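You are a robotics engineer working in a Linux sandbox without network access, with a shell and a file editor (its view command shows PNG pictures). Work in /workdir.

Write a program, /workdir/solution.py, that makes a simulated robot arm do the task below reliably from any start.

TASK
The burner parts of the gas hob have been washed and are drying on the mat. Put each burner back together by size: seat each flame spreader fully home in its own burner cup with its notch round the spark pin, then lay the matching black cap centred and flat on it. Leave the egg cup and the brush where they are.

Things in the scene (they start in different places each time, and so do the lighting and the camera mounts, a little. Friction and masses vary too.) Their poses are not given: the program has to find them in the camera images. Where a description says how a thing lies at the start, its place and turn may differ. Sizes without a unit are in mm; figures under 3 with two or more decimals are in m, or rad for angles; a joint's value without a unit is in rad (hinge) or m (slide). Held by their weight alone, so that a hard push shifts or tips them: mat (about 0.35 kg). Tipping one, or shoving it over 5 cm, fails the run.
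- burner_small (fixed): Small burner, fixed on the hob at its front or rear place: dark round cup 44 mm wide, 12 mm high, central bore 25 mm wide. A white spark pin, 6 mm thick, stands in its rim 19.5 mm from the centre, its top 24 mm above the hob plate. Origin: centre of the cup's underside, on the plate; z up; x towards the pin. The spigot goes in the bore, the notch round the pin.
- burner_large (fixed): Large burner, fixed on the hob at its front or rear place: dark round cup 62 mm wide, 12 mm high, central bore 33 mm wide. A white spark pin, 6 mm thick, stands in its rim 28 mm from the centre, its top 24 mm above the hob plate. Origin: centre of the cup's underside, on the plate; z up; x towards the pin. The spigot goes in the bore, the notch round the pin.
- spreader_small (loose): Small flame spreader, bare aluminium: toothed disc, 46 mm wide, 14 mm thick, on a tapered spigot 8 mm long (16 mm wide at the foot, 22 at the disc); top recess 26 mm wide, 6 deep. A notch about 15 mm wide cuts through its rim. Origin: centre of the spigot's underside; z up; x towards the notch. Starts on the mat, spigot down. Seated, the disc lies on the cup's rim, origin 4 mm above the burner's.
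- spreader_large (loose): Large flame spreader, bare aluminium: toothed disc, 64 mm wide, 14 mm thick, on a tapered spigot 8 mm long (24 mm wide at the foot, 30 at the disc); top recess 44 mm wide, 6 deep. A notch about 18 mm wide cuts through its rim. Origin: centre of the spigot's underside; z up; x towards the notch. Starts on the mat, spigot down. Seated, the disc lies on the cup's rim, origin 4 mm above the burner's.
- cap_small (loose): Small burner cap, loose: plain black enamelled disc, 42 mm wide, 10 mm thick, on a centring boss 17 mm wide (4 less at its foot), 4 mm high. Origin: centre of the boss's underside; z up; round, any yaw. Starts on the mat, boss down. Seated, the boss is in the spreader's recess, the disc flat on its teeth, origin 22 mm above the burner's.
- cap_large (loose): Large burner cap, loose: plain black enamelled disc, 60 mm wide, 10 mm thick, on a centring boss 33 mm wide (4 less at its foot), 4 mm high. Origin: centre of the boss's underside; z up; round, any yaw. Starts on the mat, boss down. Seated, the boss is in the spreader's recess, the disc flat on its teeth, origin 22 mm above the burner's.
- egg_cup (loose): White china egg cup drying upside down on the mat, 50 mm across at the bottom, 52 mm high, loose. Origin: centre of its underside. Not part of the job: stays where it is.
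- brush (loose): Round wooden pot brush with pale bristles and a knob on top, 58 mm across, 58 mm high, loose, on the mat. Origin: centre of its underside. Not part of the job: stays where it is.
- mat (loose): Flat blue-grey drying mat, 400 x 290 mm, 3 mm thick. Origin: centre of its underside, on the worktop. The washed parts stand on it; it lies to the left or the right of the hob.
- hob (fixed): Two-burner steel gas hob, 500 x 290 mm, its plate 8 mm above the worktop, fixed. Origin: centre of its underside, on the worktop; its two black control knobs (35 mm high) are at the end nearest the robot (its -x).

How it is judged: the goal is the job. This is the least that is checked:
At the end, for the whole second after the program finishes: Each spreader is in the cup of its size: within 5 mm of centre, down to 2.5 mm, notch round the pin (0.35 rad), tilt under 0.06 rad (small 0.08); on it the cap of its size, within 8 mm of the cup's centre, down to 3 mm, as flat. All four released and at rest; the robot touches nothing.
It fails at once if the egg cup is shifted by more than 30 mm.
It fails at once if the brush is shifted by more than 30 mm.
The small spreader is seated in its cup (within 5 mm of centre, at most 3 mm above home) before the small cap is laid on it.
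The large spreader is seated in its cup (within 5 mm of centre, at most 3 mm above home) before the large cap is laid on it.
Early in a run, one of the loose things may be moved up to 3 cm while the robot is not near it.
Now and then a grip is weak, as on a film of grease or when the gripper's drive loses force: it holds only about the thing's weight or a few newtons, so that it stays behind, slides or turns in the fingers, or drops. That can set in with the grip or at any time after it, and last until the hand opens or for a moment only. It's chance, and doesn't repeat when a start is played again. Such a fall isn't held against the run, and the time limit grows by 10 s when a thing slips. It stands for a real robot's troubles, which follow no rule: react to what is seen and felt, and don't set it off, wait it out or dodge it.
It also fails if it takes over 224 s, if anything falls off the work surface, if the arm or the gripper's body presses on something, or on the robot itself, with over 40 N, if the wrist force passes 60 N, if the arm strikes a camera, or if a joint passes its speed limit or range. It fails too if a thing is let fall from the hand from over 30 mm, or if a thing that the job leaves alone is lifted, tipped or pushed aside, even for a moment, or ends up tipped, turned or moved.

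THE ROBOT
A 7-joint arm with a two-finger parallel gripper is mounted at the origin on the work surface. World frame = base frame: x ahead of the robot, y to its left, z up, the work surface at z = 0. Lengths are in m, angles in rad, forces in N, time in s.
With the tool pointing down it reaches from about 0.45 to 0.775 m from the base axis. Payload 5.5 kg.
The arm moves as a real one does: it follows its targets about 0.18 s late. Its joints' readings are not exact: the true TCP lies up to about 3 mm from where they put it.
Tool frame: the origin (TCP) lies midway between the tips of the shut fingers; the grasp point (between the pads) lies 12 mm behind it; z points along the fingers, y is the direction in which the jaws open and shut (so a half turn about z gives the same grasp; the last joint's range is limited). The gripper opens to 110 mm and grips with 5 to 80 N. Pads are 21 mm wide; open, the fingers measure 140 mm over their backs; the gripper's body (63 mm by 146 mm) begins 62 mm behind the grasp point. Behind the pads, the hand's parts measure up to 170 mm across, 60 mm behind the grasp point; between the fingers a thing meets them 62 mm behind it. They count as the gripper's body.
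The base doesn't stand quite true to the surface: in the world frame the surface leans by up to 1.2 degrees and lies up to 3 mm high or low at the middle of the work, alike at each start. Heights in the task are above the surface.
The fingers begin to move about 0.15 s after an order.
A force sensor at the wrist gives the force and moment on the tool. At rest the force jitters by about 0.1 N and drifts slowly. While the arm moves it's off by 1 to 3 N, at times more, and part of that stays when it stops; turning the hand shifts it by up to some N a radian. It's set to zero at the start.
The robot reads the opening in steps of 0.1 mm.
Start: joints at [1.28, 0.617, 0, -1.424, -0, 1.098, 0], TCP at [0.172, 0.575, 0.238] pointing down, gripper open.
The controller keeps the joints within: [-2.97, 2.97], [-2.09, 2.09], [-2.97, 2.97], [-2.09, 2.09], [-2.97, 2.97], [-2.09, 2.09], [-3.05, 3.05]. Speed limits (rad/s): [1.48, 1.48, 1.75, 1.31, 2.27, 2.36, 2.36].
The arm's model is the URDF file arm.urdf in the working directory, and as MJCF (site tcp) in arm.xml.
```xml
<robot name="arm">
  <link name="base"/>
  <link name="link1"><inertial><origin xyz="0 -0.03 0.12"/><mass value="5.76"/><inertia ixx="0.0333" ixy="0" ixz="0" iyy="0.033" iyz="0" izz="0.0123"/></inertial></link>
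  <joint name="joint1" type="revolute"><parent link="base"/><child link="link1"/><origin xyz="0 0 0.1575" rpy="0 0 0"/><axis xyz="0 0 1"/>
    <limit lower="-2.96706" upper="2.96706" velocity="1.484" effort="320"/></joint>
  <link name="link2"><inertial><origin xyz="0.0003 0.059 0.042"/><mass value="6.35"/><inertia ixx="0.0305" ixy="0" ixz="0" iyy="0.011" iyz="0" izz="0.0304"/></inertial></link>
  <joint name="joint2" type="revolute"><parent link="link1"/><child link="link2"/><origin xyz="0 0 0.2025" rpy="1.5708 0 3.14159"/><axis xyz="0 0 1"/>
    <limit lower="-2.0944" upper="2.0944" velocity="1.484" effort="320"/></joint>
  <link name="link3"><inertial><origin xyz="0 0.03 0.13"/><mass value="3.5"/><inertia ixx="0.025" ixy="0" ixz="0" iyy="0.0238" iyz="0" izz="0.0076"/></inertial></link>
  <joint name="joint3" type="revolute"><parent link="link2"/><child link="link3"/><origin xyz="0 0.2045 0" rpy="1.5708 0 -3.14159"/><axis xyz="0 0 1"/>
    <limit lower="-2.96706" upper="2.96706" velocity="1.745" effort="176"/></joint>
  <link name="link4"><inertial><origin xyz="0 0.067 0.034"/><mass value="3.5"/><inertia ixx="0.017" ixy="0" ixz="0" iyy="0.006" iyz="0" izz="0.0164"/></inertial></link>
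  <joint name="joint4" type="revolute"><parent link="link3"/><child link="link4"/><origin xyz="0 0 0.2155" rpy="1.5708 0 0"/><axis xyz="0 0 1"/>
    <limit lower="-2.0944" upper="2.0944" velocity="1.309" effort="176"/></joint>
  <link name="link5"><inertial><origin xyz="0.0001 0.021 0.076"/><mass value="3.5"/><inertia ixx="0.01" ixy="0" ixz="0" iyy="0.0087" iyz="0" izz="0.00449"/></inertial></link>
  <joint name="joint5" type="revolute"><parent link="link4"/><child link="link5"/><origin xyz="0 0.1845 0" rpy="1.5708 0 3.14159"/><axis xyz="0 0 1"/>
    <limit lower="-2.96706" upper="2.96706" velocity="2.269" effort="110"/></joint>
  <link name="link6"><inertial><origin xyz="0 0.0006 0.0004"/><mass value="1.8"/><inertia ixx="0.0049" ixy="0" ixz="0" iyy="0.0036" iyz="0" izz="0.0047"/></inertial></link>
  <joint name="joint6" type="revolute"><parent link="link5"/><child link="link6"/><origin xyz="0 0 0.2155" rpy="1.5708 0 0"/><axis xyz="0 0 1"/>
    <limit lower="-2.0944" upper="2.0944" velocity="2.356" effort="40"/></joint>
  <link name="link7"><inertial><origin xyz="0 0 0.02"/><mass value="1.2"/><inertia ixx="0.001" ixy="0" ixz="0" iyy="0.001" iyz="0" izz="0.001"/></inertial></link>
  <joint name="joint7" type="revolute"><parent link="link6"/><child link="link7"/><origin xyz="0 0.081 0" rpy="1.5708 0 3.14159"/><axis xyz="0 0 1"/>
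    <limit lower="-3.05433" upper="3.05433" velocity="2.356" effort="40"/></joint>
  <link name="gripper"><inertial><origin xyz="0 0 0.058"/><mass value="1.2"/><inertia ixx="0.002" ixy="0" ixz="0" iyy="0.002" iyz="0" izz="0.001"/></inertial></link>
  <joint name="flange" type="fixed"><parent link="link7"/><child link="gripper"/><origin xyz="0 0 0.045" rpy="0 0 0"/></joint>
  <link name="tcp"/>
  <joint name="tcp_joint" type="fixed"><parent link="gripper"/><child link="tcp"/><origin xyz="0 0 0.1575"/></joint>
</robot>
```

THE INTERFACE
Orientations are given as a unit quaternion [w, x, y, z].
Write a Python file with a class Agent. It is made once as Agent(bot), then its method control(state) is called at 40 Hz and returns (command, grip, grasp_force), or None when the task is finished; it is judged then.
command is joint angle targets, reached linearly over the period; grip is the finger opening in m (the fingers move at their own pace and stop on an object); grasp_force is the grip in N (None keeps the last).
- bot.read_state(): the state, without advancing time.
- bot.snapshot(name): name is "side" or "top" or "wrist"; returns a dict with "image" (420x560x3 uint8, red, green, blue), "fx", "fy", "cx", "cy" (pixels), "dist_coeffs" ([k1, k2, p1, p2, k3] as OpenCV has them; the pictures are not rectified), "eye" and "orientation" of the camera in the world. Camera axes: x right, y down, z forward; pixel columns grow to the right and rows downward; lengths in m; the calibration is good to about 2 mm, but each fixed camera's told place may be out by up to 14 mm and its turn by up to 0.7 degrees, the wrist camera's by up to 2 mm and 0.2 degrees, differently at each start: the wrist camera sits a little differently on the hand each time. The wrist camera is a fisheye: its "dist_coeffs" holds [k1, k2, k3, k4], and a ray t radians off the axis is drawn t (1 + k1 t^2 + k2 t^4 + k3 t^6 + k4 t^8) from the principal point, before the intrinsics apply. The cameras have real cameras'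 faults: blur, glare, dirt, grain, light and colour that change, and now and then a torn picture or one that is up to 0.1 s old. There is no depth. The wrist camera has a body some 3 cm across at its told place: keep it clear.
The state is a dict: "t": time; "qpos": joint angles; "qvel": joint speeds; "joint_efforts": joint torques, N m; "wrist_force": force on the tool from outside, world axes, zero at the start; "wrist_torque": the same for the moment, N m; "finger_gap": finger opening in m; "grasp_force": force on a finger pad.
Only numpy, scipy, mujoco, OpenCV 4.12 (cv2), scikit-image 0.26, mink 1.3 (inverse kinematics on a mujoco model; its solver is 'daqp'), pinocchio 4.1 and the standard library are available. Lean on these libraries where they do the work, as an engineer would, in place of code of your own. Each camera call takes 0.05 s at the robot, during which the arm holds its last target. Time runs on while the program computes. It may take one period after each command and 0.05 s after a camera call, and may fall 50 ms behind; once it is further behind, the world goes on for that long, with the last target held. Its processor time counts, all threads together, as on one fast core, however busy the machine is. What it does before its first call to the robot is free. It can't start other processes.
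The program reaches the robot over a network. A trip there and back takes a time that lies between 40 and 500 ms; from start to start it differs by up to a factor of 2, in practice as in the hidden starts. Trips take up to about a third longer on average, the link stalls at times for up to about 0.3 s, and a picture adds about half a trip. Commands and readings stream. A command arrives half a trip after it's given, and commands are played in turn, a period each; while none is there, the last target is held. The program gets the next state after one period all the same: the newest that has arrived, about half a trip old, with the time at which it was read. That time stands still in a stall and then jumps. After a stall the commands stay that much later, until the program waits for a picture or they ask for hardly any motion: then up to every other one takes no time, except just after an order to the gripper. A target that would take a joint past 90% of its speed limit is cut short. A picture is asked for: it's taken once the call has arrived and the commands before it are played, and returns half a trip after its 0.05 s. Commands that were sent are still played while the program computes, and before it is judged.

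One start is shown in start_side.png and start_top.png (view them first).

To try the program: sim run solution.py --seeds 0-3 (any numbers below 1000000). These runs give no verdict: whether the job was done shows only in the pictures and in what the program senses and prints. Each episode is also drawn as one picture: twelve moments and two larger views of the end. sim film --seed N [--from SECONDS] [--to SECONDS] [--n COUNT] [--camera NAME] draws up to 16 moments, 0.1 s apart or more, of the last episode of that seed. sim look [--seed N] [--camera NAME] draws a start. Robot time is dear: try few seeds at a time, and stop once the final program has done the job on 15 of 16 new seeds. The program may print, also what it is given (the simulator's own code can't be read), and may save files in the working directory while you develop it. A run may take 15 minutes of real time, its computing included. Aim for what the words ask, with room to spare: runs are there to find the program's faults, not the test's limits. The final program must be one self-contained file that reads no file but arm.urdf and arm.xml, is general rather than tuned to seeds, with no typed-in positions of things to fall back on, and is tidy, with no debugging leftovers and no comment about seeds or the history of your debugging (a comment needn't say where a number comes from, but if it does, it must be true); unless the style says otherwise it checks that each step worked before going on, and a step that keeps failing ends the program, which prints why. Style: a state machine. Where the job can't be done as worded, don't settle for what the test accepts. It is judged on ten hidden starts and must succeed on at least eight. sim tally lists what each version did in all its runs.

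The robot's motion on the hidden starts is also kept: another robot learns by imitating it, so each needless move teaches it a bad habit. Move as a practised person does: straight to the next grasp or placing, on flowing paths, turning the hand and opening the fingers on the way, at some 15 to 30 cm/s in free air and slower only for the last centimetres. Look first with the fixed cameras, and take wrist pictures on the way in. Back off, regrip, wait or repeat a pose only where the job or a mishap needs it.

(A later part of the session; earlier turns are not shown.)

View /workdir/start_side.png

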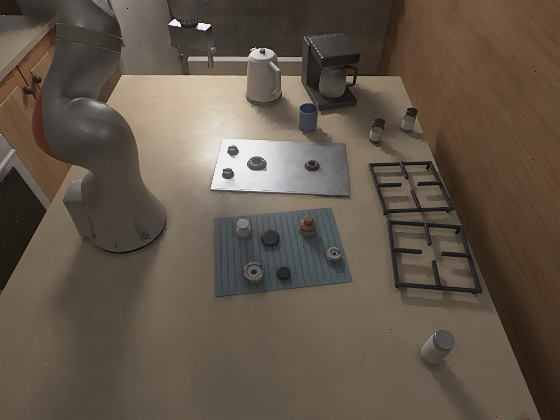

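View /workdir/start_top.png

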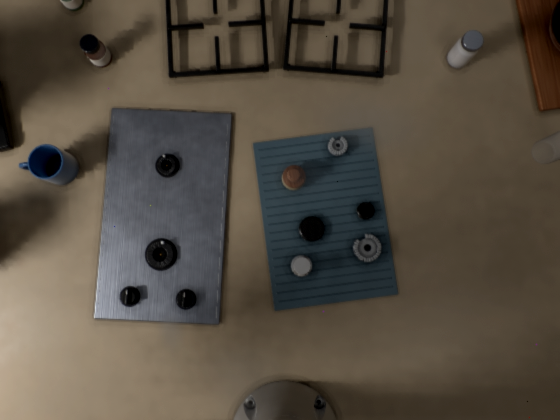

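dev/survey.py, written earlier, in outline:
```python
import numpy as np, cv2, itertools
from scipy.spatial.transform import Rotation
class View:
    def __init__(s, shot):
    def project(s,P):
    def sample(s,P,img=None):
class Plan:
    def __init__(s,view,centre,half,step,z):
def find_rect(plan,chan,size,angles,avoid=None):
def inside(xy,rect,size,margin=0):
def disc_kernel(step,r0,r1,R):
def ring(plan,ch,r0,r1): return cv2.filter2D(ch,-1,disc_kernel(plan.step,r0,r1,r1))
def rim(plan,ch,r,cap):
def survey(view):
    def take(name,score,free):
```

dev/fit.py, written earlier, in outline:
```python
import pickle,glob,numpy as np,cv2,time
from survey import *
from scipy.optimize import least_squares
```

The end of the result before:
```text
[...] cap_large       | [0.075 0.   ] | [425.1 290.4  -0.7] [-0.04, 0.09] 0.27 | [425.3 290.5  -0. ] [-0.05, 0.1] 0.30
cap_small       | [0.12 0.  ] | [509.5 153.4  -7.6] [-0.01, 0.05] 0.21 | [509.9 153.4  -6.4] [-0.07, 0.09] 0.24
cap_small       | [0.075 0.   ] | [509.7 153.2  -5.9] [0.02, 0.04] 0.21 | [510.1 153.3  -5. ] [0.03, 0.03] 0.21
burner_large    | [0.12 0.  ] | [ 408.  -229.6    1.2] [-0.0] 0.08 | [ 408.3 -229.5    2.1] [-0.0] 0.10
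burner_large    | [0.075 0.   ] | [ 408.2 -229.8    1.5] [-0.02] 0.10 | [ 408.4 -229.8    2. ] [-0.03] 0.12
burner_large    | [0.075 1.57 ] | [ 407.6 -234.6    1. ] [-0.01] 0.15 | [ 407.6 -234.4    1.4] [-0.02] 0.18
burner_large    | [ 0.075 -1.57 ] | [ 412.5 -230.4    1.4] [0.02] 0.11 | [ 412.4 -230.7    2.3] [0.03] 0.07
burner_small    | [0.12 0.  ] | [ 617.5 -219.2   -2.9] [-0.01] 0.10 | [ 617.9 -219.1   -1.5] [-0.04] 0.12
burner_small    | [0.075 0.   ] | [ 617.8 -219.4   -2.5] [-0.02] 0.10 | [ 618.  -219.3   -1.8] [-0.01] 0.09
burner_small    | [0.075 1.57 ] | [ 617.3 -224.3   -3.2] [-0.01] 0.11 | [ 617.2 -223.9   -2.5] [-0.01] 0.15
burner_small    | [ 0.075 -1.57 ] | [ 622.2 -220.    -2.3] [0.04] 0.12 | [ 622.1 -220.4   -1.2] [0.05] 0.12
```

```bash
cd /workdir; cat > dev/z2.py <<'E'
import pickle,glob,numpy as np,cv2,mujoco
from survey import *
m=mujoco.MjModel.from_xml_path('arm.xml');dd=mujoco.MjData(m)
rows=[]
for n,f in enumerate(sorted(glob.glob('dev/data/p1*'))):
    o=pickle.load(open(f,'rb')); t=[]
    for i in [3,7,13,20]:
        k,d,st,p=o['shots'][i]; v=View(d)
        dd.qpos[:]=st['qpos'];mujoco.mj_kinematics(m,dd); P=dd.site('tcp').xpos;R=dd.site('tcp').xmat.reshape(3,3)
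        print(st['finger_gap'],(R.T@(v.eye-P)*1000).round(2),((P-p[:3])*1000).round(2))
        z,y=np.meshgrid(np.linspace(.015,-.055,490),np.linspace(.07,-.07,980),indexing='ij')
        uv=v.project(P+np.dstack([0*z-.0105,y,z])@R.T).astype(np.float32)
        im=cv2.remap(v.image,uv[...,0],uv[...,1],cv2.INTER_CUBIC)
        im=(255*(im/np.percentile(im,99.8)).clip(0,1)**.7).astype(np.uint8)
        im[105,::4]=(255,0,0)
        for s in(-1,1):
            im[::4,int(490+s*st['finger_gap']/2*7000)]=(255,0,0); im[::4,int(490+s*(st['finger_gap']/2+.015)*7000)]=(255,0,0)
        t.append(im)
    rows.append(np.vstack(t))
cv2.imwrite('dev/m.png',np.hstack(rows)[...,::-1])
E
python dev/z2.py
```

View /workdir/dev/m.png

```text
0.08504999999999999 [ -77.79    4.99 -138.53] [-0.    0.    0.04]
0.06599999999999999 [ -77.79    5.   -138.4 ] [-0.    0.    0.04]
0.08504999999999999 [ -77.8     4.99 -138.3 ] [-0.01 -0.    0.1 ]
0.00045 [ -77.81    5.   -138.04] [ 0. -0. -0.]
0.08504999999999999 [ -77.77    4.98 -139.27] [-0.01 -0.    0.1 ]
0.06599999999999999 [ -77.79    4.99 -138.74] [-0.   -0.    0.06]
0.08504999999999999 [ -77.79    5.   -138.74] [-0.01  0.01  0.11]
0.00045 [ -77.81    4.99 -138.04] [ 0.  0. -0.]
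```

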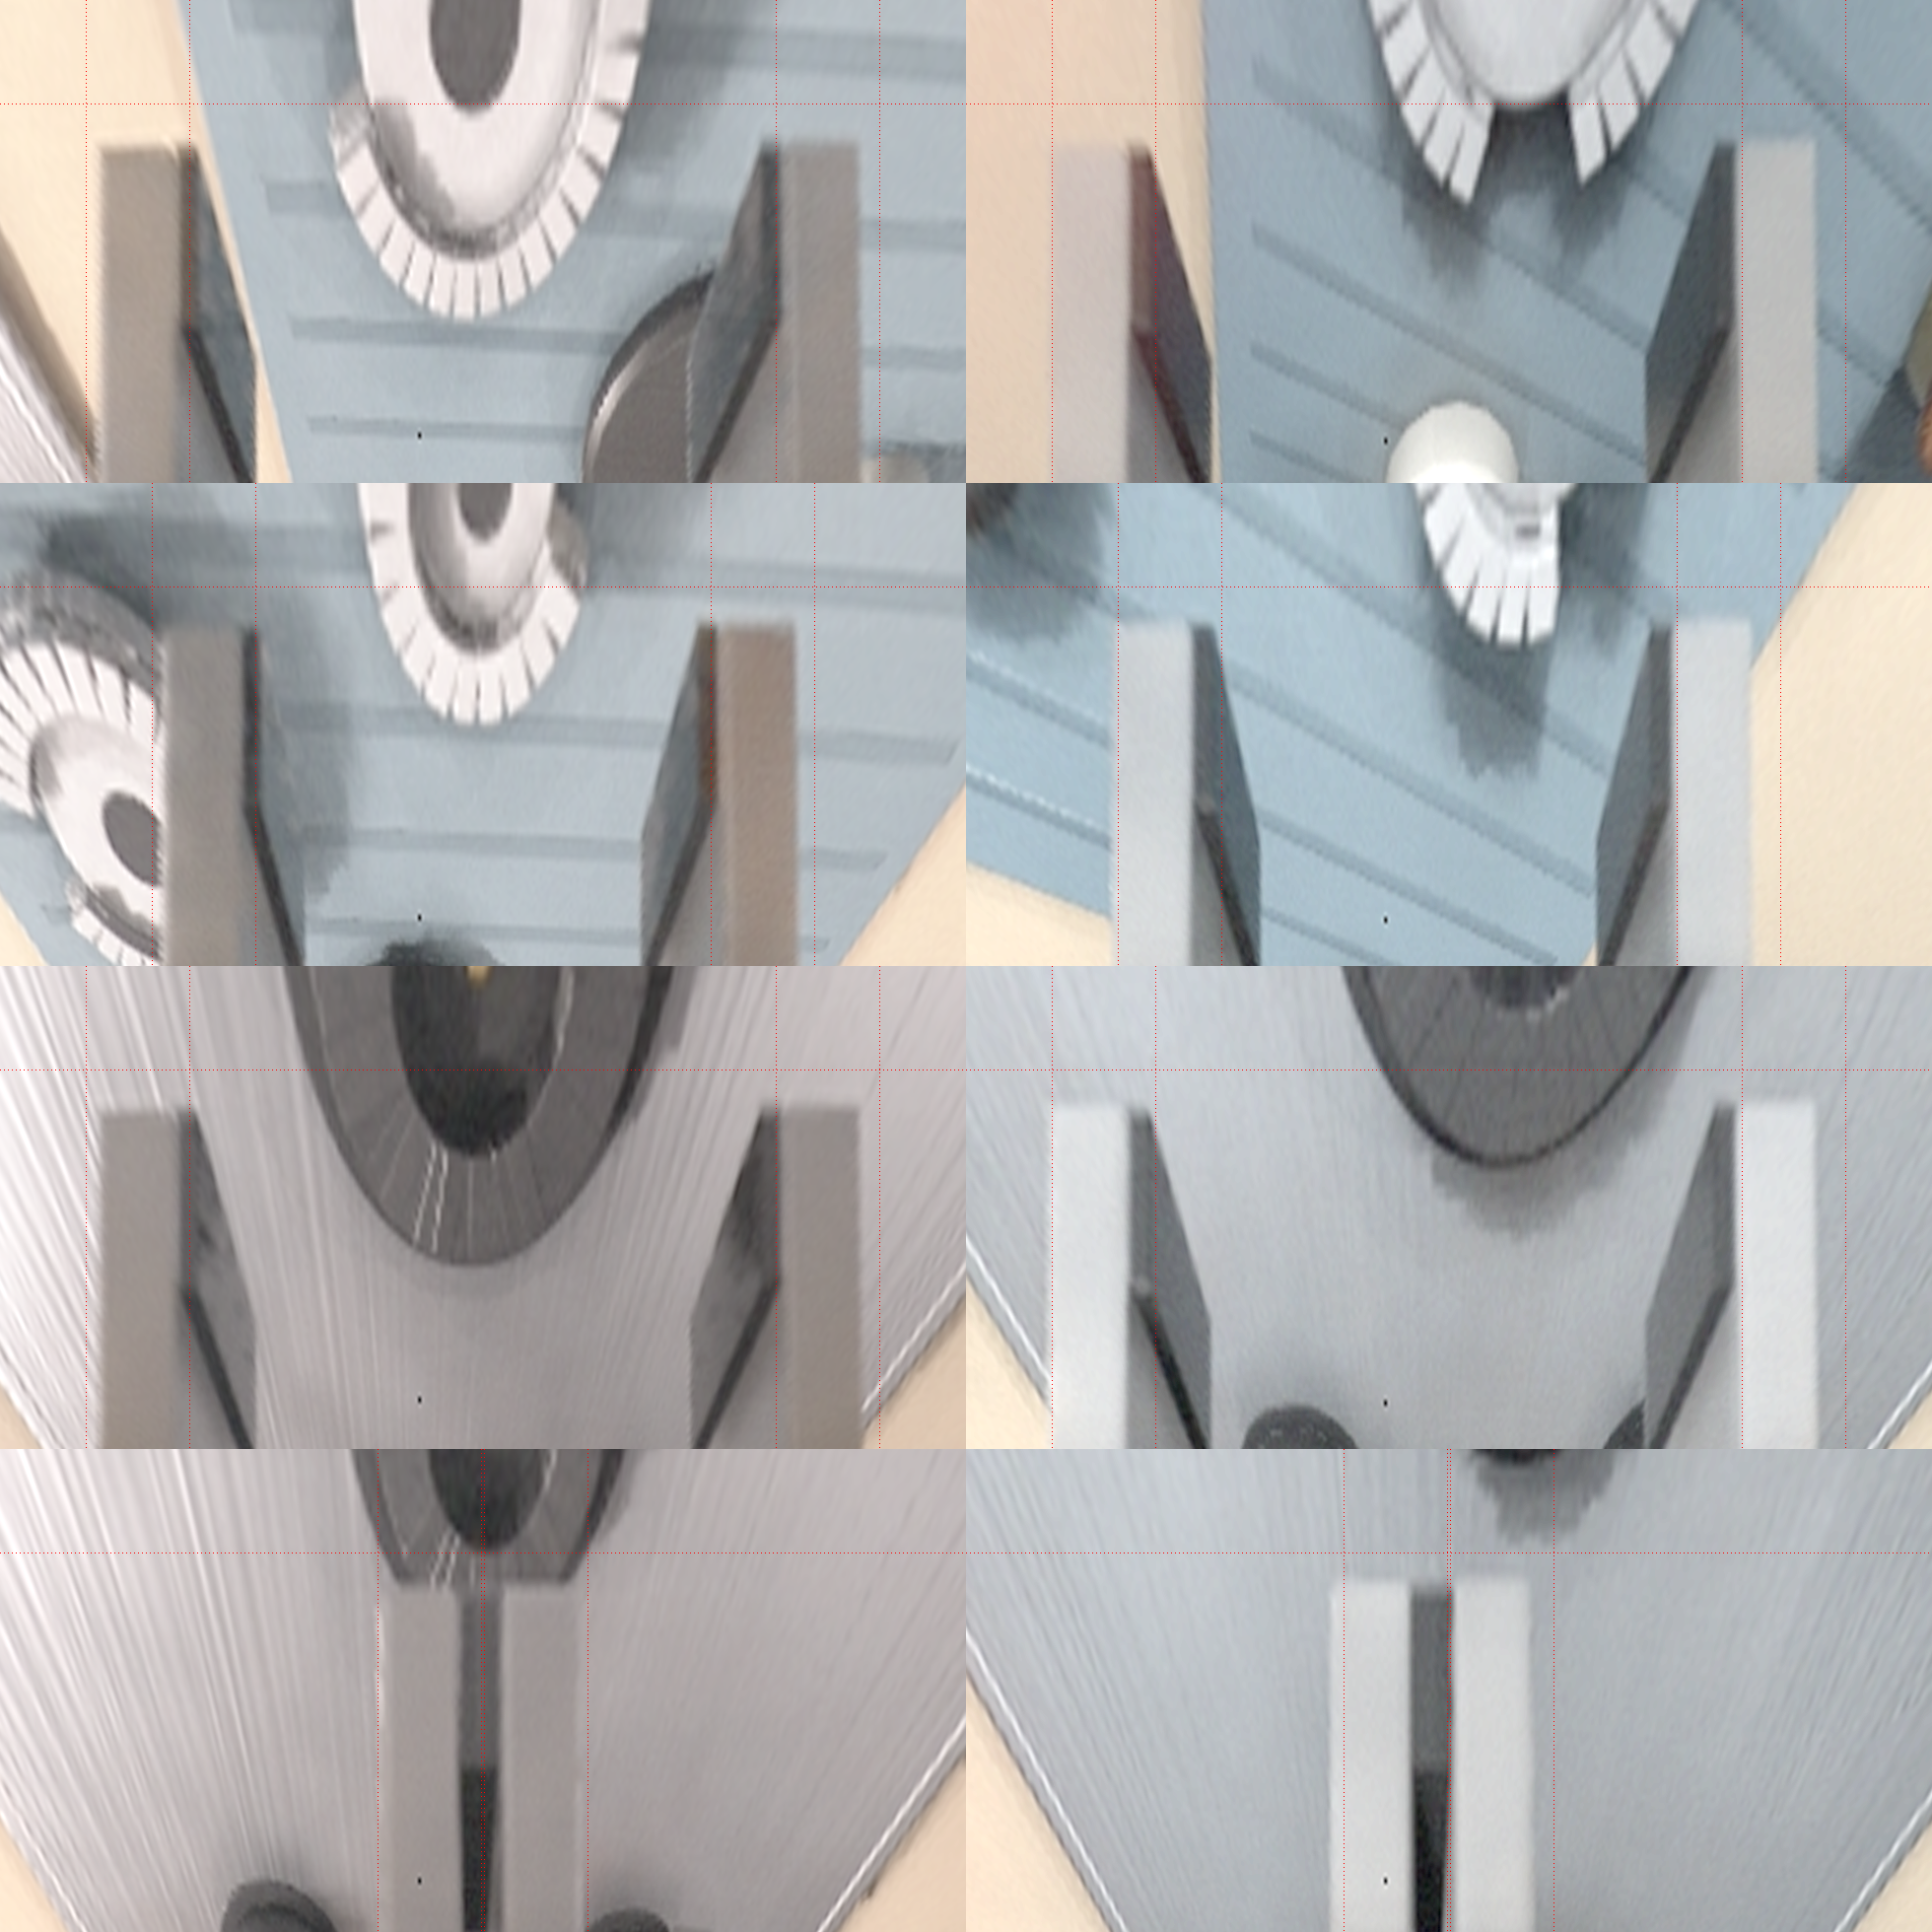

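```bash
cd /workdir; cat > dev/ba.py <<'E'
from fit import *
import copy
np.set_printoptions(suppress=True,linewidth=170,precision=2)
def edges(v,k,p,ch,w=2.5):
    L=[];N=[];E=[];I=[]
    for ci,(r,h,pol,side) in enumerate(M[k]):
        loc=U*r+[0,0,h]; facing=((v.eye-p-loc)*U).sum(1)
        m=np.ones(72,bool) if side==0 else facing*side<0
        loc=loc[m]; uv=v.project(p+loc); t=v.project(p+loc+np.cross([0,0,1],U[m])*1e-4)-uv
        n=np.c_[t[:,1],-t[:,0]]; n/=np.linalg.norm(n,axis=1)[:,None]; n*=np.sign((n*(v.project(p+loc+U[m]*1e-4)-uv)).sum(1))[:,None]
        if not m.any(): continue
        s=np.arange(-w-1,w+1.01,.25); g=(uv[:,None]+n[:,None]*s[:,None]).astype(np.float32)
        pr=cv2.remap(ch,g[...,0],g[...,1],cv2.INTER_CUBIC); d=pol*(pr[:,4:]-pr[:,:-4]); s=s[2:-2]
        i=d[:,2:-2].argmax(1)+2; a=np.arange(len(i)); den=d[a,i-2]-2*d[a,i]+d[a,i+2]
        off=s[i]+.5*np.clip(.5*(d[a,i-2]-d[a,i+2])/np.minimum(den,-1e-6),-1,1)
        L.append(U[m]);N.append(n);E.append(uv+n*off[:,None]);I.append(np.full(len(i),ci))
    return list(map(np.concatenate,(L,N,E,I)))
K=list(M)
for f in sorted(glob.glob('dev/data/p1*')):
    o=pickle.load(open(f,'rb')); P={}
    for k,d,st,pp in o['shots'][2:-1]:
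        if pp[2]<.1 and pp[3]==0:
            v=View(d); z0=.008 if k[0]=='b' else .003
            pl=Plan(v,o['o'][k],np.array([.09,.09]),.001,z0+M[k][0][1]); r,h,pol,_=M[k][0]
            sc=pol*rim(pl,pl.log[...,0],r,.05); i=np.unravel_index(sc[55:-55,55:-55].argmax(),(71,71)); p=np.r_[pl.xy[55:-55,55:-55][i],z0]
            P[k]=fit(v,k,p,v.image[...,0].astype(np.float32))[0]
    obs=[]
    for _,d,st,pp in o['shots'][2:-1]:
        v=View(d); ch=v.image[...,0].astype(np.float32)
        for k in K:
            uv=v.project(P[k]); 
            if not(40<uv[0]<520 and 35<uv[1]<262): continue
            dd=P[k]-v.eye
            if np.hypot(*dd[:2])>-dd[2]*.9: continue
            try: q,med,mad,E=fit(v,k,P[k],ch)
            except Exception as e: continue
            if mad>.5 or np.linalg.norm(q-P[k])>.015: continue
            obs.append((v,k,edges(v,k,q,ch)))
    print(len(obs),{k:sum(x[1]==k for x in obs) for k in K})
    def res(x):
        out=[]
        for v,k,(L,N,E,I) in obs:
            w=copy.copy(v); j=K.index(k)
            Rt=v.R@np.array([[0,.9518,.3068],[-1,0,0],[0,-.3068,.9518]]).T
            w.eye=v.eye+Rt@[x[0],x[1],0]*1e-3; w.R=v.R@Rotation.from_rotvec(x[2:5]*1e-3).as_matrix(); w.f=v.f*(1+x[5]*1e-3)
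            r=np.array([c[0] for c in M[k]])[I]+1e-3*np.where(I==2,x[30+j],x[24+j]); h=np.array([c[1] for c in M[k]])[I]
            loc=L*r[:,None]+h[:,None]*[0,0,1]; loc[:,2]+=-.02*loc[:,0]
            out.append(((w.project(P[k]+x[6+3*j:9+3*j]*1e-3+loc)-E)*N).sum(1))
        return np.concatenate(out+[x*.01])
    s=least_squares(res,np.zeros(32),loss='cauchy',f_scale=.4); x=s.x
    print('mount',x[:2],'rot mrad',x[2:5],'f',x[5],'mad',np.median(abs(s.fun)))
    for j,k in enumerate(K): print(k,P[k]*1000+x[6+3*j:9+3*j]-[0,0,8 if k[0]=='b' else 3],'dr',x[24+j].round(2),x[30+j].round(2) if j<2 else '')
E
python dev/ba.py
```

```text
32 {'spreader_large': 6, 'spreader_small': 7, 'cap_large': 3, 'cap_small': 8, 'burner_large': 4, 'burner_small': 4}
Traceback (most recent call last):
  File "/workdir/dev/ba.py", line 50, in <module>
    s=least_squares(res,np.zeros(32),loss='cauchy',f_scale=.4); x=s.x
  File "/workdir/dev/ba.py", line 46, in res
    r=np.array([c[0] for c in M[k]])[I]+1e-3*np.where(I==2,x[30+j],x[24+j]); h=np.array([c[1] for c in M[k]])[I]
                                                           ~^^^^^^
IndexError: index 33 is out of bounds for axis 0 with size 32
```

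```bash
cd /workdir; sed -i 's/x\[30+j\],x\[24+j\]/x[30+j%2],x[24+j]/' dev/ba.py; OMP_NUM_THREADS=1 python dev/ba.py
```

```text
32 {'spreader_large': 6, 'spreader_small': 7, 'cap_large': 3, 'cap_small': 8, 'burner_large': 4, 'burner_small': 4}
mount [-1.74  1.17] rot mrad [ 2.39  8.29 -1.93] f 1.3907759887647613 mad 0.17737886086019267
spreader_large [518.56 -47.95   0.27] dr -1.0 0.31
spreader_small [ 562.01 -139.66   -1.48] dr -0.85 0.06
cap_large [ 455.28 -117.25    1.82] dr -0.86 
cap_small [616.92 -66.79  -1.93] dr -0.7 
burner_large [595.46 215.93   0.34] dr -0.11 
burner_small [385.61 228.59   4.27] dr -0.04 
28 {'spreader_large': 5, 'spreader_small': 4, 'cap_large': 4, 'cap_small': 7, 'burner_large': 4, 'burner_small': 4}
mount [-1.63 -1.31] rot mrad [ 1.62  5.37 -1.05] f -2.3125224382834677 mad 0.20514674762430743
spreader_large [649.63 273.82  -0.61] dr -0.8 0.33
spreader_small [416.52 179.44   3.86] dr -0.66 0.09
cap_large [429.05 288.38   4.37] dr -0.71 
cap_small [514.28 151.2    1.53] dr -0.78 
burner_large [ 410.27 -232.38    1.48] dr -0.01 
burner_small [ 619.89 -221.95   -2.5 ] dr -0.01
```

```bash
cd /workdir; cat > dev/lag.py <<'E'
import pickle,glob,numpy as np,mujoco
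np.set_printoptions(suppress=True,linewidth=170,precision=2)
m=mujoco.MjModel.from_xml_path('arm.xml');dd=mujoco.MjData(m)
def fk(q):
    dd.qpos[:]=q;mujoco.mj_kinematics(m,dd); return dd.site('tcp').xpos.copy()
o=pickle.load(open(sorted(glob.glob('dev/data/p1*'))[0],'rb')); L=o['log']
for i in list(range(150,230))+list(range(len(L)-62,len(L)-10,2)):
    st,p,q,g=L[i]; print(i,round(st['t'],3),p[:3]*1000,fk(st['qpos'])*1000,g,round(st['finger_gap'],4),round(st['grasp_force'],1),st['wrist_force'])
E
python dev/lag.py; cat >> dev/survey.py <<'E'
    gaps=[]
    R=dict(brush=29,egg_cup=25,cap_large=30,cap_small=21,spreader_large=32,spreader_small=23); rr=[]
    for s in range(2,91):
        im=cv2.imread(f'dev/looks/top_{s}.png'); out=survey(View(dict(base,image=im[...,::-1].copy())))[3]
        gaps.append(min(1000*np.linalg.norm(out[a]-out[b])-R[a]-R[b] for a,b in itertools.combinations(R,2)))
        rr+=[np.linalg.norm(out[k]) for k in out if '_' in k]
    print(np.sort(gaps).round(),np.percentile(rr,[0,2,98,100]))
E
python dev/survey.py | tail -7
```

```text
150 4.975 [525.  -47.5 120. ] [508.45 -17.75 125.68] 0.085 0.085 0.0 [ 3.13 -3.61 -0.04]
151 5.0 [525.  -47.5 120. ] [510.04 -20.58 125.14] 0.085 0.085 0.0 [ 3.48 -3.61 -0.1 ]
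152 5.025 [525.  -47.5 120. ] [511.53 -23.28 124.61] 0.085 0.085 0.0 [ 3.3  -3.38 -0.38]
153 5.025 [525.  -47.5 120. ] [511.53 -23.28 124.61] 0.085 0.085 0.0 [ 3.3  -3.38 -0.38]
154 5.025 [525.  -47.5 120. ] [511.53 -23.28 124.61] 0.085 0.085 0.0 [ 3.3  -3.38 -0.38]
155 5.042 [525.  -47.5 120. ] [512.48 -25.   124.28] 0.085 0.085 0.0 [ 2.93 -3.61 -0.47]
156 5.067 [525.  -47.5 120. ] [513.85 -27.48 123.8 ] 0.085 0.085 0.0 [ 3.17 -3.73 -0.84]
157 5.092 [525.   -47.5  119.67] [515.15 -29.8  123.36] 0.085 0.085 0.0 [ 2.71 -3.23 -0.76]
158 5.817 [525.   -47.5  118.74] [525.   -47.49 120.  ] 0.085 0.085 0.0 [ 2.85 -2.88 -0.07]
159 5.825 [525.   -47.5  117.27] [524.99 -47.48 120.  ] 0.085 0.085 0.0 [ 2.75 -2.97 -0.06]
160 5.85 [525.   -47.5  115.32] [524.99 -47.49 120.  ] 0.085 0.085 0.0 [ 2.76 -2.95 -0.05]
161 5.875 [525.   -47.5  112.97] [524.99 -47.5  120.  ] 0.085 0.085 0.0 [ 2.75 -2.99  0.  ]
162 5.9 [525.   -47.5  110.28] [525.  -47.5 120. ] 0.085 0.085 0.0 [ 2.74 -2.91 -0.03]
163 5.925 [525.   -47.5  107.32] [525.  -47.5 120. ] 0.085 0.085 0.0 [ 2.81 -2.89 -0.02]
164 5.967 [525.   -47.5  104.16] [525.  -47.5 120. ] 0.085 0.085 0.0 [ 2.73 -2.98  0.02]
165 5.992 [525.   -47.5  100.86] [525.  -47.5 120. ] 0.085 0.085 0.0 [ 2.77 -2.8  -0.14]
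166 6.017 [525.  -47.5  97.5] [525.  -47.5 120. ] 0.085 0.085 0.0 [ 2.72 -2.85 -0.04]
167 6.042 [525.   -47.5   94.14] [525.  -47.5 120. ] 0.085 0.085 0.0 [ 2.77 -2.96 -0.02]
168 6.05 [525.   -47.5   90.84] [525.   -47.49 120.  ] 0.085 0.085 0.0 [ 2.72 -2.97  0.  ]
169 6.075 [525.   -47.5   87.68] [525.  -47.5 120. ] 0.085 0.085 0.0 [ 2.72 -2.97 -0.  ]
170 6.1 [525.   -47.5   84.72] [525.  -47.5 120. ] 0.085 0.085 0.0 [ 2.75 -2.84  0.02]
171 6.125 [525.   -47.5   82.03] [525.  -47.5 120. ] 0.085 0.085 0.0 [ 2.75 -2.93 -0.04]
172 6.15 [525.   -47.5   79.68] [525.  -47.5 120. ] 0.085 0.085 0.0 [ 2.82 -2.98 -0.09]
173 6.192 [525.   -47.5   77.73] [525.  -47.5 120. ] 0.085 0.085 0.0 [ 2.72 -2.93 -0.15]
174 6.217 [525.   -47.5   76.26] [525.01 -47.5  119.99] 0.085 0.085 0.0 [ 2.69 -2.99  0.12]
175 6.242 [525.   -47.5   75.33] [525.04 -47.51 119.92] 0.085 0.085 0.0 [ 2.6  -2.82  0.37]
176 6.267 [525.  -47.5  75. ] [525.04 -47.5  119.73] 0.085 0.085 0.0 [ 2.51 -3.1   0.74]
177 6.275 [525.  -47.5  75. ] [525.05 -47.51 119.62] 0.085 0.085 0.0 [ 2.52 -2.92  0.89]
178 6.275 [525.  -47.5  75. ] [525.05 -47.51 119.62] 0.085 0.085 0.0 [ 2.52 -2.92  0.89]
179 6.292 [525.  -47.5  75. ] [525.06 -47.51 119.33] 0.085 0.085 0.0 [ 2.6  -3.2   0.92]
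180 6.317 [525.  -47.5  75. ] [525.08 -47.51 118.72] 0.085 0.085 0.0 [ 2.48 -3.11  1.18]
181 6.342 [525.  -47.5  75. ] [525.1  -47.51 117.86] 0.085 0.085 0.0 [ 2.62 -3.01  1.3 ]
182 6.367 [525.  -47.5  75. ] [525.12 -47.51 116.71] 0.085 0.085 0.0 [ 2.61 -3.17  1.32]
183 6.392 [525.  -47.5  75. ] [525.15 -47.52 115.24] 0.085 0.085 0.0 [ 2.76 -3.13  1.29]
184 6.475 [525.  -47.5  75. ] [525.12 -47.51 108.67] 0.085 0.085 0.0 [ 2.39 -2.93  0.66]
185 6.5 [525.  -47.5  75. ] [525.12 -47.51 106.51] 0.085 0.085 0.0 [ 2.14 -3.16  0.56]
186 6.525 [525.  -47.5  75. ] [525.12 -47.51 104.16] 0.085 0.085 0.0 [ 2.42 -3.59  0.62]
187 6.55 [525.  -47.5  75. ] [525.12 -47.51 101.62] 0.085 0.085 0.0 [ 2.08 -3.53  0.52]
188 6.575 [525.  -47.5  75. ] [525.14 -47.52  99.  ] 0.085 0.085 0.0 [ 2.35 -3.23  0.52]
189 6.6 [525.  -47.5  75. ] [525.14 -47.52  96.28] 0.085 0.085 0.0 [ 2.59 -3.35  0.09]
190 7.242 [525.  -47.5  75. ] [525.   -47.5   75.03] 0.085 0.085 0.0 [ 2.81 -2.91  0.14]
191 7.267 [525.  -47.5  75. ] [525.   -47.5   75.02] 0.085 0.085 0.0 [ 2.62 -2.92  0.07]
192 7.292 [525.  -47.5  75. ] [525.   -47.5   75.02] 0.085 0.085 0.0 [ 2.7  -2.84  0.02]
193 7.308 [525.  -47.5  75. ] [525.   -47.5   75.01] 0.085 0.085 0.0 [ 2.82 -2.96  0.12]
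194 7.308 [525.  -47.5  75. ] [525.   -47.5   75.01] 0.085 0.085 0.0 [ 2.82 -2.96  0.12]
195 7.317 [525.  -47.5  75. ] [525.   -47.49  75.01] 0.085 0.085 0.0 [ 2.74 -2.99  0.15]
196 7.342 [525.  -47.5  75. ] [525.   -47.5   75.01] 0.085 0.085 0.0 [ 2.78 -3.01  0.08]
197 7.367 [525.  -47.5  75. ] [525.   -47.5   75.01] 0.085 0.085 0.0 [ 2.73 -2.9   0.04]
198 7.392 [525.  -47.5  75. ] [525.   -47.5   75.01] 0.085 0.085 0.0 [ 2.75 -2.97  0.15]
199 7.458 [525.  -47.5  75. ] [525.  -47.5  75. ] 0.085 0.085 0.0 [ 2.7  -2.95  0.19]
200 7.483 [525.  -47.5  75. ] [525.  -47.5  75. ] 0.085 0.085 0.0 [ 2.82 -2.9   0.08]
201 7.508 [525.  -47.5  75. ] [525.  -47.5  75. ] 0.085 0.085 0.0 [ 2.72 -2.9   0.05]
202 7.542 [525.  -47.5  75. ] [525.  -47.5  75. ] 0.085 0.085 0.0 [ 2.81 -2.77  0.16]
203 7.567 [525.  -47.5  75. ] [525.  -47.5  75. ] 0.085 0.085 0.0 [ 2.78 -2.98  0.15]
204 7.592 [525.  -47.5  75. ] [525.  -47.5  75. ] 0.085 0.085 0.0 [ 2.78 -2.98  0.1 ]
205 7.617 [525.  -47.5  75. ] [525.  -47.5  75. ] 0.085 0.085 0.0 [ 2.75 -2.95  0.18]
206 7.642 [525.  -47.5  75. ] [525.  -47.5  75. ] 0.085 0.085 0.0 [ 2.81 -2.93  0.14]
207 7.658 [525.  -47.5  75. ] [525.   -47.51  75.  ] 0.085 0.085 0.0 [ 2.78 -2.88  0.11]
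208 7.683 [525.  -47.5  75. ] [525.  -47.5  75. ] 0.085 0.085 0.0 [ 2.69 -2.99  0.13]
209 7.708 [525.  -47.5  75. ] [525.  -47.5  75. ] 0.085 0.085 0.0 [ 2.72 -2.88  0.1 ]
210 7.733 [525.  -47.5  75. ] [525.  -47.5  75. ] 0.085 0.085 0.0 [ 2.77 -2.79  0.12]
211 7.758 [525.  -47.5  75. ] [525.  -47.5  75. ] 0.085 0.085 0.0 [ 2.78 -2.8   0.16]
212 7.792 [525.  -47.5  75. ] [525.  -47.5  75. ] 0.085 0.085 0.0 [ 2.87 -2.74  0.1 ]
213 7.817 [525.  -47.5  75. ] [525.  -47.5  75. ] 0.085 0.085 0.0 [ 2.91 -2.71  0.02]
214 7.842 [525.  -47.5  75. ] [525.  -47.5  75. ] 0.085 0.085 0.0 [ 2.94 -2.85  0.28]
215 7.867 [525.  -47.5  75. ] [525.  -47.5  75. ] 0.085 0.085 0.0 [ 2.93 -2.87  0.35]
216 7.9 [525.  -47.5  75. ] [525.  -47.5  75. ] 0.085 0.085 0.0 [ 2.8  -2.49  0.33]
217 7.925 [525.  -47.5  75. ] [525.  -47.5  75. ] 0.085 0.085 0.0 [ 2.71 -2.34  0.48]
218 7.95 [525.  -47.5  75. ] [525.  -47.5  75. ] 0.085 0.085 0.0 [ 2.59 -2.66  0.3 ]
219 7.975 [525.  -47.5  75. ] [525.  -47.5  75. ] 0.085 0.085 0.0 [ 2.46 -2.84  0.05]
220 7.992 [525.  -47.5  75. ] [525.  -47.5  75. ] 0.085 0.085 0.0 [ 2.22 -3.03  0.02]
221 8.017 [525.  -47.5  75. ] [525.  -47.5  75. ] 0.085 0.085 0.0 [ 2.58 -2.95  0.02]
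222 8.042 [525.  -47.5  75. ] [525.  -47.5  75. ] 0.085 0.085 0.0 [ 2.64 -2.45 -0.05]
223 8.067 [525.  -47.5  75. ] [525.  -47.5  75. ] 0.085 0.085 0.0 [ 2.47 -2.08  0.13]
224 8.092 [525.  -47.5  75. ] [525.  -47.5  75. ] 0.085 0.085 0.0 [ 2.56 -2.21  0.36]
225 8.108 [525.  -47.5  75. ] [525.  -47.5  75. ] 0.085 0.085 0.0 [ 2.63 -2.48  0.44]
226 8.108 [525.  -47.5  75. ] [525.  -47.5  75. ] 0.085 0.085 0.0 [ 2.63 -2.48  0.44]
227 8.108 [525.  -47.5  75. ] [525.  -47.5  75. ] 0.085 0.085 0.0 [ 2.63 -2.48  0.44]
228 8.133 [525.  -47.5  75. ] [525.  -47.5  75. ] 0.085 0.085 0.0 [ 2.43 -2.53  0.05]
229 8.158 [525.  -47.5  75. ] [525.  -47.5  75. ] 0.085 0.085 0.0 [ 2.21 -2.37  0.14]
1545 51.05 [392.5  232.5   89.99] [392.51 232.51  85.78] 0.066 0.066 0.0 [ 2.44 -4.24 -0.05]
1547 51.1 [392.5 232.5  90. ] [392.51 232.51  86.14] 0 0.066 0.0 [ 2.38 -4.42 -0.4 ]
1549 51.15 [392.5 232.5  90. ] [392.51 232.5   86.43] 0 0.066 0.0 [ 2.65 -4.22 -0.28]
1551 51.2 [392.5 232.5  90. ] [392.5  232.5   86.77] 0 0.066 0.0 [ 3.29 -4.33 -0.03]
1553 51.25 [392.5 232.5  90. ] [392.5  232.49  87.17] 0 0.066 0.0 [ 3.06 -3.93  0.01]
1555 51.275 [392.5 232.5  90. ] [392.5  232.5   87.37] 0 0.066 0.0 [ 2.91 -4.09  0.28]
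1557 51.325 [392.5 232.5  90. ] [392.5 232.5  87.8] 0 0.066 0.0 [ 2.94 -3.92  0.22]
1559 51.375 [392.5 232.5  90. ] [392.5  232.5   88.21] 0 0.066 0.0 [ 3.33 -3.89  0.03]
1561 51.458 [392.5 232.5  90. ] [392.5  232.51  88.83] 0 0.066 0.0 [ 2.97 -3.35 -0.16]
1563 51.5 [392.5 232.5  90. ] [392.5 232.5  89.1] 0 0.066 0.0 [ 2.85 -3.07 -0.27]
1565 51.517 [392.5 232.5  90. ] [392.51 232.5   89.2 ] 0 0.066 0.0 [ 3.26 -3.12 -0.23]
1567 51.567 [392.5 232.5  90. ] [392.51 232.5   89.45] 0 0.066 0.0 [ 2.97 -2.91 -0.08]
1569 51.617 [392.5 232.5  90. ] [392.51 232.5   89.65] 0 0.066 0.0 [ 2.93 -2.99 -0.09]
1571 51.667 [392.5 232.5  90. ] [392.5  232.5   89.79] 0 0.066 0.0 [ 2.59 -2.91 -0.31]
1573 51.717 [392.5 232.5  90. ] [392.5  232.5   89.88] 0 0.066 0.0 [ 2.66 -3.23 -0.05]
1575 51.783 [392.5 232.5  90. ] [392.5  232.5   89.94] 0 0.0517 0.0 [ 2.83 -2.97 -0.12]
1577 51.833 [392.5 232.5  90. ] [392.5  232.5   89.97] 0 0.0337 0.0 [ 2.79 -3.14 -0.11]
1579 51.9 [392.5 232.5  90. ] [392.5  232.5   89.98] 0 0.0102 0.0 [ 2.72 -3.04 -0.24]
1581 51.95 [392.5 232.5  90. ] [392.5  232.5   89.99] 0 0.0036 0.0 [ 2.78 -3.12 -0.22]
1583 52.008 [392.5 232.5  90. ] [392.5 232.5  90. ] 0 0.001 0.0 [ 2.88 -3.14 -0.17]
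1585 52.058 [392.5 232.5  90. ] [392.51 232.5   90.  ] 0 0.0004 0.0 [ 2.79 -2.99 -0.19]
1587 52.083 [392.5 232.5  90. ] [392.5 232.5  90. ] 0 0.0004 0.0 [ 2.75 -3.01 -0.08]
1589 52.133 [392.5 232.5  90. ] [392.5 232.5  90. ] 0 0.0004 0.0 [ 2.77 -3.07 -0.13]
1591 52.183 [392.5 232.5  90. ] [392.5 232.5  90. ] 0 0.0004 0.0 [ 2.78 -3.03 -0.16]
1593 52.233 [392.5 232.5  90. ] [392.5 232.5  90. ] 0 0.0004 0.0 [ 2.77 -3.07 -0.16]
1595 52.283 [392.5 232.5  90. ] [392.5 232.5  90. ] 0 0.0004 0.0 [ 2.74 -3.11 -0.2 ]
89 0.23 0.08 0.08 [0.93, 0.92, 0.93, 0.9, 1.14, 0.84, 0.87, 0.98, 0.73, 0.73]
90 0.24 0.08 0.08 [0.89, 0.94, 0.92, 0.94, 1.42, 0.87, 0.87, 1.13, 0.78, 0.73]
[13. 15. 20. 22. 23. 24. 24. 25. 25. 26. 26. 28. 28. 28. 28. 28. 28. 28.
 28. 29. 29. 29. 30. 30. 30. 31. 31. 31. 31. 31. 32. 32. 32. 32. 32. 33.
 33. 33. 34. 34. 34. 35. 35. 35. 36. 36. 36. 37. 37. 37. 37. 37. 38. 38.
 39. 39. 40. 41. 41. 41. 41. 41. 42. 42. 43. 43. 44. 45. 45. 45. 45. 45.
 45. 45. 46. 46. 47. 47. 47. 48. 48. 49. 49. 49. 50. 52. 54. 59. 66.] [0.36541073 0.42505498 0.72387977 0.77060042]
```

```bash
cd /workdir; cat > dev/z3.py <<'E'
import pickle,glob,numpy as np,cv2
from survey import *
t=[]
for n,f in enumerate(sorted(glob.glob('dev/data/p1*'))):
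    o=pickle.load(open(f,'rb'))
    for i,k in ([(3,'brush'),(7,'brush'),(9,'brush'),(5,'egg_cup')] if n==0 else [(3,'brush'),(7,'egg_cup'),(11,'egg_cup'),(5,'egg_cup')]):
        _,d,st,p=o['shots'][i]; v=View(d); c=np.r_[o['o'][k]+([-.008,-.002] if n==0 else [.008,-.015]),.003]
        e=c-v.eye; e[2]=0; e/=np.linalg.norm(e); s=np.cross([0,0,1],e)
        z,y=np.meshgrid(np.linspace(.11,-.07,450),np.linspace(.06,-.06,300),indexing='ij')
        uv=v.project(c+y[...,None]*s+z[...,None]*[0,0,1]).astype(np.float32)
        u=v.project(c+[0,0,.025]); M=np.array([[4,0,220-4*u[0]],[0,4,220-4*u[1]]])
        im=cv2.warpAffine(v.image,M,(440,440),flags=cv2.INTER_CUBIC); im=(255*(im/np.percentile(im,99.8)).clip(0,1)**.7).astype(np.uint8)
        A=np.linspace(0,6.28,60)
        for r,h in ([(.029,0),(.027,.03),(.013,.058)] if k=='brush' else [(.025,0),(.019,.052)]):
            for q in v.project(c+np.c_[r*np.cos(A),r*np.sin(A),h+0*A]): cv2.circle(im,(int(220+4*(q[0]-u[0])),int(220+4*(q[1]-u[1]))),1,(255,0,0))
        t.append(im)
cv2.imwrite('dev/m.png',np.vstack([np.hstack(t[:4]),np.hstack(t[4:])])[...,::-1])
E
python dev/z3.py
cat > dev/fing.py <<'E'
import pickle,glob,numpy as np,cv2
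from survey import *
from scipy.optimize import least_squares
np.set_printoptions(suppress=True,linewidth=170,precision=2)
RM=np.array([[-6.000e-04,9.518e-01,3.068e-01],[-1,-9.000e-04,8.000e-04],[1.000e-03,-3.068e-01,9.518e-01]])
def model(g):
    P=[];D=[];pol=[]
    for s in(-1,1):
        for z in np.linspace(-.021,-.003,10): P.append([-.0105,s*(g/2+.003),z]);D.append([0,s,0]);pol.append(1)
        for y in np.linspace(.004,.012,8): P.append([-.0105,s*(g/2+y),0]);D.append([0,0,1]);pol.append(0)
        for z in np.linspace(-.04,-.003,10): P.append([-.0105,s*(g/2+.014),z]);D.append([0,s,0]);pol.append(0)
        for x in np.linspace(-.008,.008,10): P.append([x,s*g/2,0]);D.append([0,0,1]);pol.append(1)
    return np.array(P),np.array(D,float),np.array(pol),np.tile(np.repeat([0,1,2,3],[10,8,10,10]),2)
def go(d,g):
    v=View(d); v.eye=np.array([-.0778,.005,-.13804]); v.R=RM; P,D,pol,I=model(g); img=np.log(v.image.astype(np.float32)+6)
    T=np.where((I==1)[:,None],[0,1,0],np.where((I==3)[:,None],[1,0,0],[0,0,1]))
    t=np.array([.002,0,0])
    for w in(4,3,2,2):
        uv=v.project(P+t); tt=v.project(P+t+T*1e-4)-uv; n=np.c_[tt[:,1],-tt[:,0]]; n/=np.linalg.norm(n,axis=1)[:,None]; n*=np.sign((n*(v.project(P+t+D*1e-4)-uv)).sum(1))[:,None]
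        s=np.arange(-w-1,w+1.01,.25); gg=(uv[:,None]+n[:,None]*s[:,None]).astype(np.float32)
        pr=cv2.remap(v.image.astype(np.float32),gg[...,0],gg[...,1],cv2.INTER_CUBIC); dd=pr[:,4:]-pr[:,:-4]; s=s[2:-2]
        dd=np.where(pol[:,None]==0,np.linalg.norm(dd,axis=2),dd.sum(2)/1.73)
        i=dd[:,2:-2].argmax(1)+2; a=np.arange(len(i)); den=dd[a,i-2]-2*dd[a,i]+dd[a,i+2]
        off=s[i]+.5*np.clip(.5*(dd[a,i-2]-dd[a,i+2])/np.minimum(den,-1e-6),-1,1); E=uv+n*off[:,None]; W=np.clip(dd[a,i]/np.median(dd[a,i]),0,1)
        f=lambda x:((v.project(P+x)-E)*n).sum(1)
        t=least_squares(lambda x:f(x)*W,t,loss='cauchy',f_scale=.4,x_scale=1e-3).x
    r=f(t); return t*1000,np.array([np.median(r[I==i]) for i in range(4)]),np.median(abs(r)).round(2)
for f in sorted(glob.glob('dev/data/p0*')):
    o=pickle.load(open(f,'rb')); print('start',*go(o['wrist'][0],o['st']['finger_gap']))
for f in sorted(glob.glob('dev/data/p1*')):
    o=pickle.load(open(f,'rb')); print()
    for k,d,st,pp in o['shots'][2:-1]: print(k,*go(d,st['finger_gap']))
E
python dev/fing.py
```

View /workdir/dev/m.png

```text
start [2.21 2.43 0.1 ] [ 0.38 -0.26 -1.42  0.06] 0.34
start [ 2.52  0.36 -0.14] [ 0.18 -0.44 -1.73  0.07] 0.3

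spreader_large [ 2.21  0.13 -1.21] [ 0.7   0.03 -0.63 -0.  ] 0.57
spreader_large [ 2.44  0.39 -0.59] [ 0.65 -0.04 -0.66 -0.04] 0.36
spreader_large [ 2.4   0.36 -0.  ] [ 0.22  0.2  -1.3   0.11] 0.38
spreader_large [ 2.37  0.42 -0.41] [ 0.38  0.32 -0.81 -0.07] 0.32
spreader_small [2.75 0.34 0.5 ] [ 0.22 -0.03 -1.27  0.1 ] 0.29
spreader_small [2.74 0.3  0.29] [ 0.28  0.03 -1.39  0.18] 0.34
cap_large [ 2.54  0.35 -0.08] [ 0.41 -0.06 -0.67  0.06] 0.2
cap_large [ 2.64  0.28 -0.36] [ 0.38 -0.03 -0.61  0.06] 0.26
cap_small [2.56 0.45 0.37] [ 0.41  0.13 -0.74 -0.05] 0.54
cap_small [ 2.61  0.4  -0.07] [ 0.3  -0.02 -0.63 -0.  ] 0.24
burner_large [ 2.6   0.33 -0.08] [ 0.45  0.08 -0.94  0.  ] 0.36
burner_large [ 2.51  0.43 -0.4 ] [ 0.53  0.07 -1.11 -0.03] 0.3
burner_large [ 2.6   0.39 -0.22] [ 0.08 -0.86 -1.55 -0.02] 0.22
burner_large [ 2.45  0.34 -0.42] [ 0.36  0.02 -0.78  0.06] 0.31
burner_small [2.68 0.38 0.04] [ 0.26 -0.06 -0.77  0.07] 0.21
burner_small [2.73 0.37 0.01] [ 0.3  -0.01 -0.89 -0.01] 0.24
burner_small [2.51 0.39 0.02] [ 0.13 -0.21 -1.37  0.03] 0.19
burner_small [ 2.43  0.38 -0.56] [ 0.35  0.05 -0.84 -0.06] 0.29

spreader_large [2.23 2.32 0.28] [ 0.17 -0.05 -1.17  0.14] 0.25
spreader_large [2.25 2.33 0.03] [ 0.12 -0.05 -1.21  0.05] 0.21
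spreader_large [2.41 2.39 0.07] [ 0.21 -0.3  -0.94  0.04] 0.24
spreader_large [ 2.23  2.41 -0.13] [ 0.38  0.02 -0.53 -0.04] 0.21
spreader_small [2.24 2.38 0.53] [ 0.08 -0.01 -1.67  0.  ] 0.21
spreader_small [2.22 2.37 0.23] [ 0.08  0.06 -1.39 -0.04] 0.17
cap_large [2.23 2.32 0.31] [ 0.15 -0.16 -1.35  0.12] 0.21
cap_large [ 2.18  2.34 -0.03] [ 0.13  0.04 -1.08  0.05] 0.24
cap_small [2.26 2.39 0.54] [ 0.1  -0.01 -1.68 -0.01] 0.23
cap_small [2.23 2.38 0.28] [ 0.08  0.04 -1.52 -0.04] 0.15
burner_large [2.17 2.35 0.31] [ 0.17 -0.05 -1.39  0.04] 0.23
burner_large [ 2.12  2.38 -0.09] [ 0.21  0.01 -1.07 -0.  ] 0.22
burner_large [2.47 2.36 0.01] [ 0.15 -0.33 -1.31  0.12] 0.31
burner_large [ 2.23  2.38 -0.19] [ 0.4   0.01 -1.11 -0.04] 0.23
burner_small [2.1  2.38 0.41] [ 0.22  0.09 -1.61 -0.02] 0.27
burner_small [2.15 2.37 0.18] [ 0.2   0.07 -1.46 -0.03] 0.23
burner_small [2.65 2.36 0.19] [ 0.05  0.05 -1.43  0.13] 0.31
burner_small [2.3  2.37 0.07] [ 0.36  0.   -0.86 -0.03] 0.4
```

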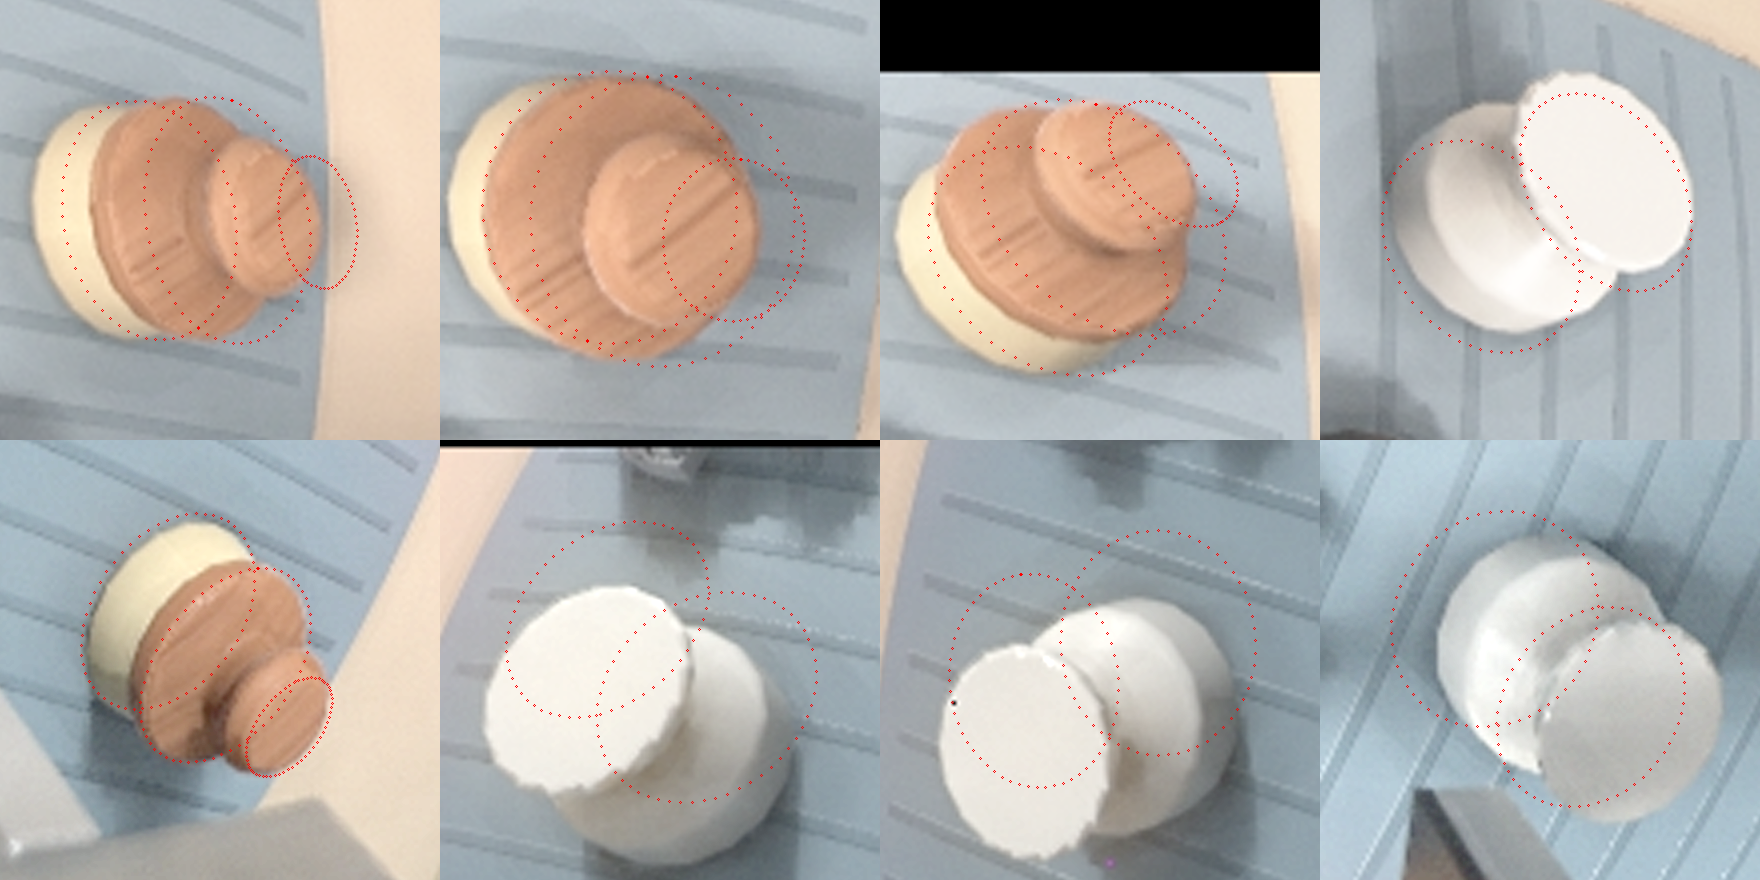

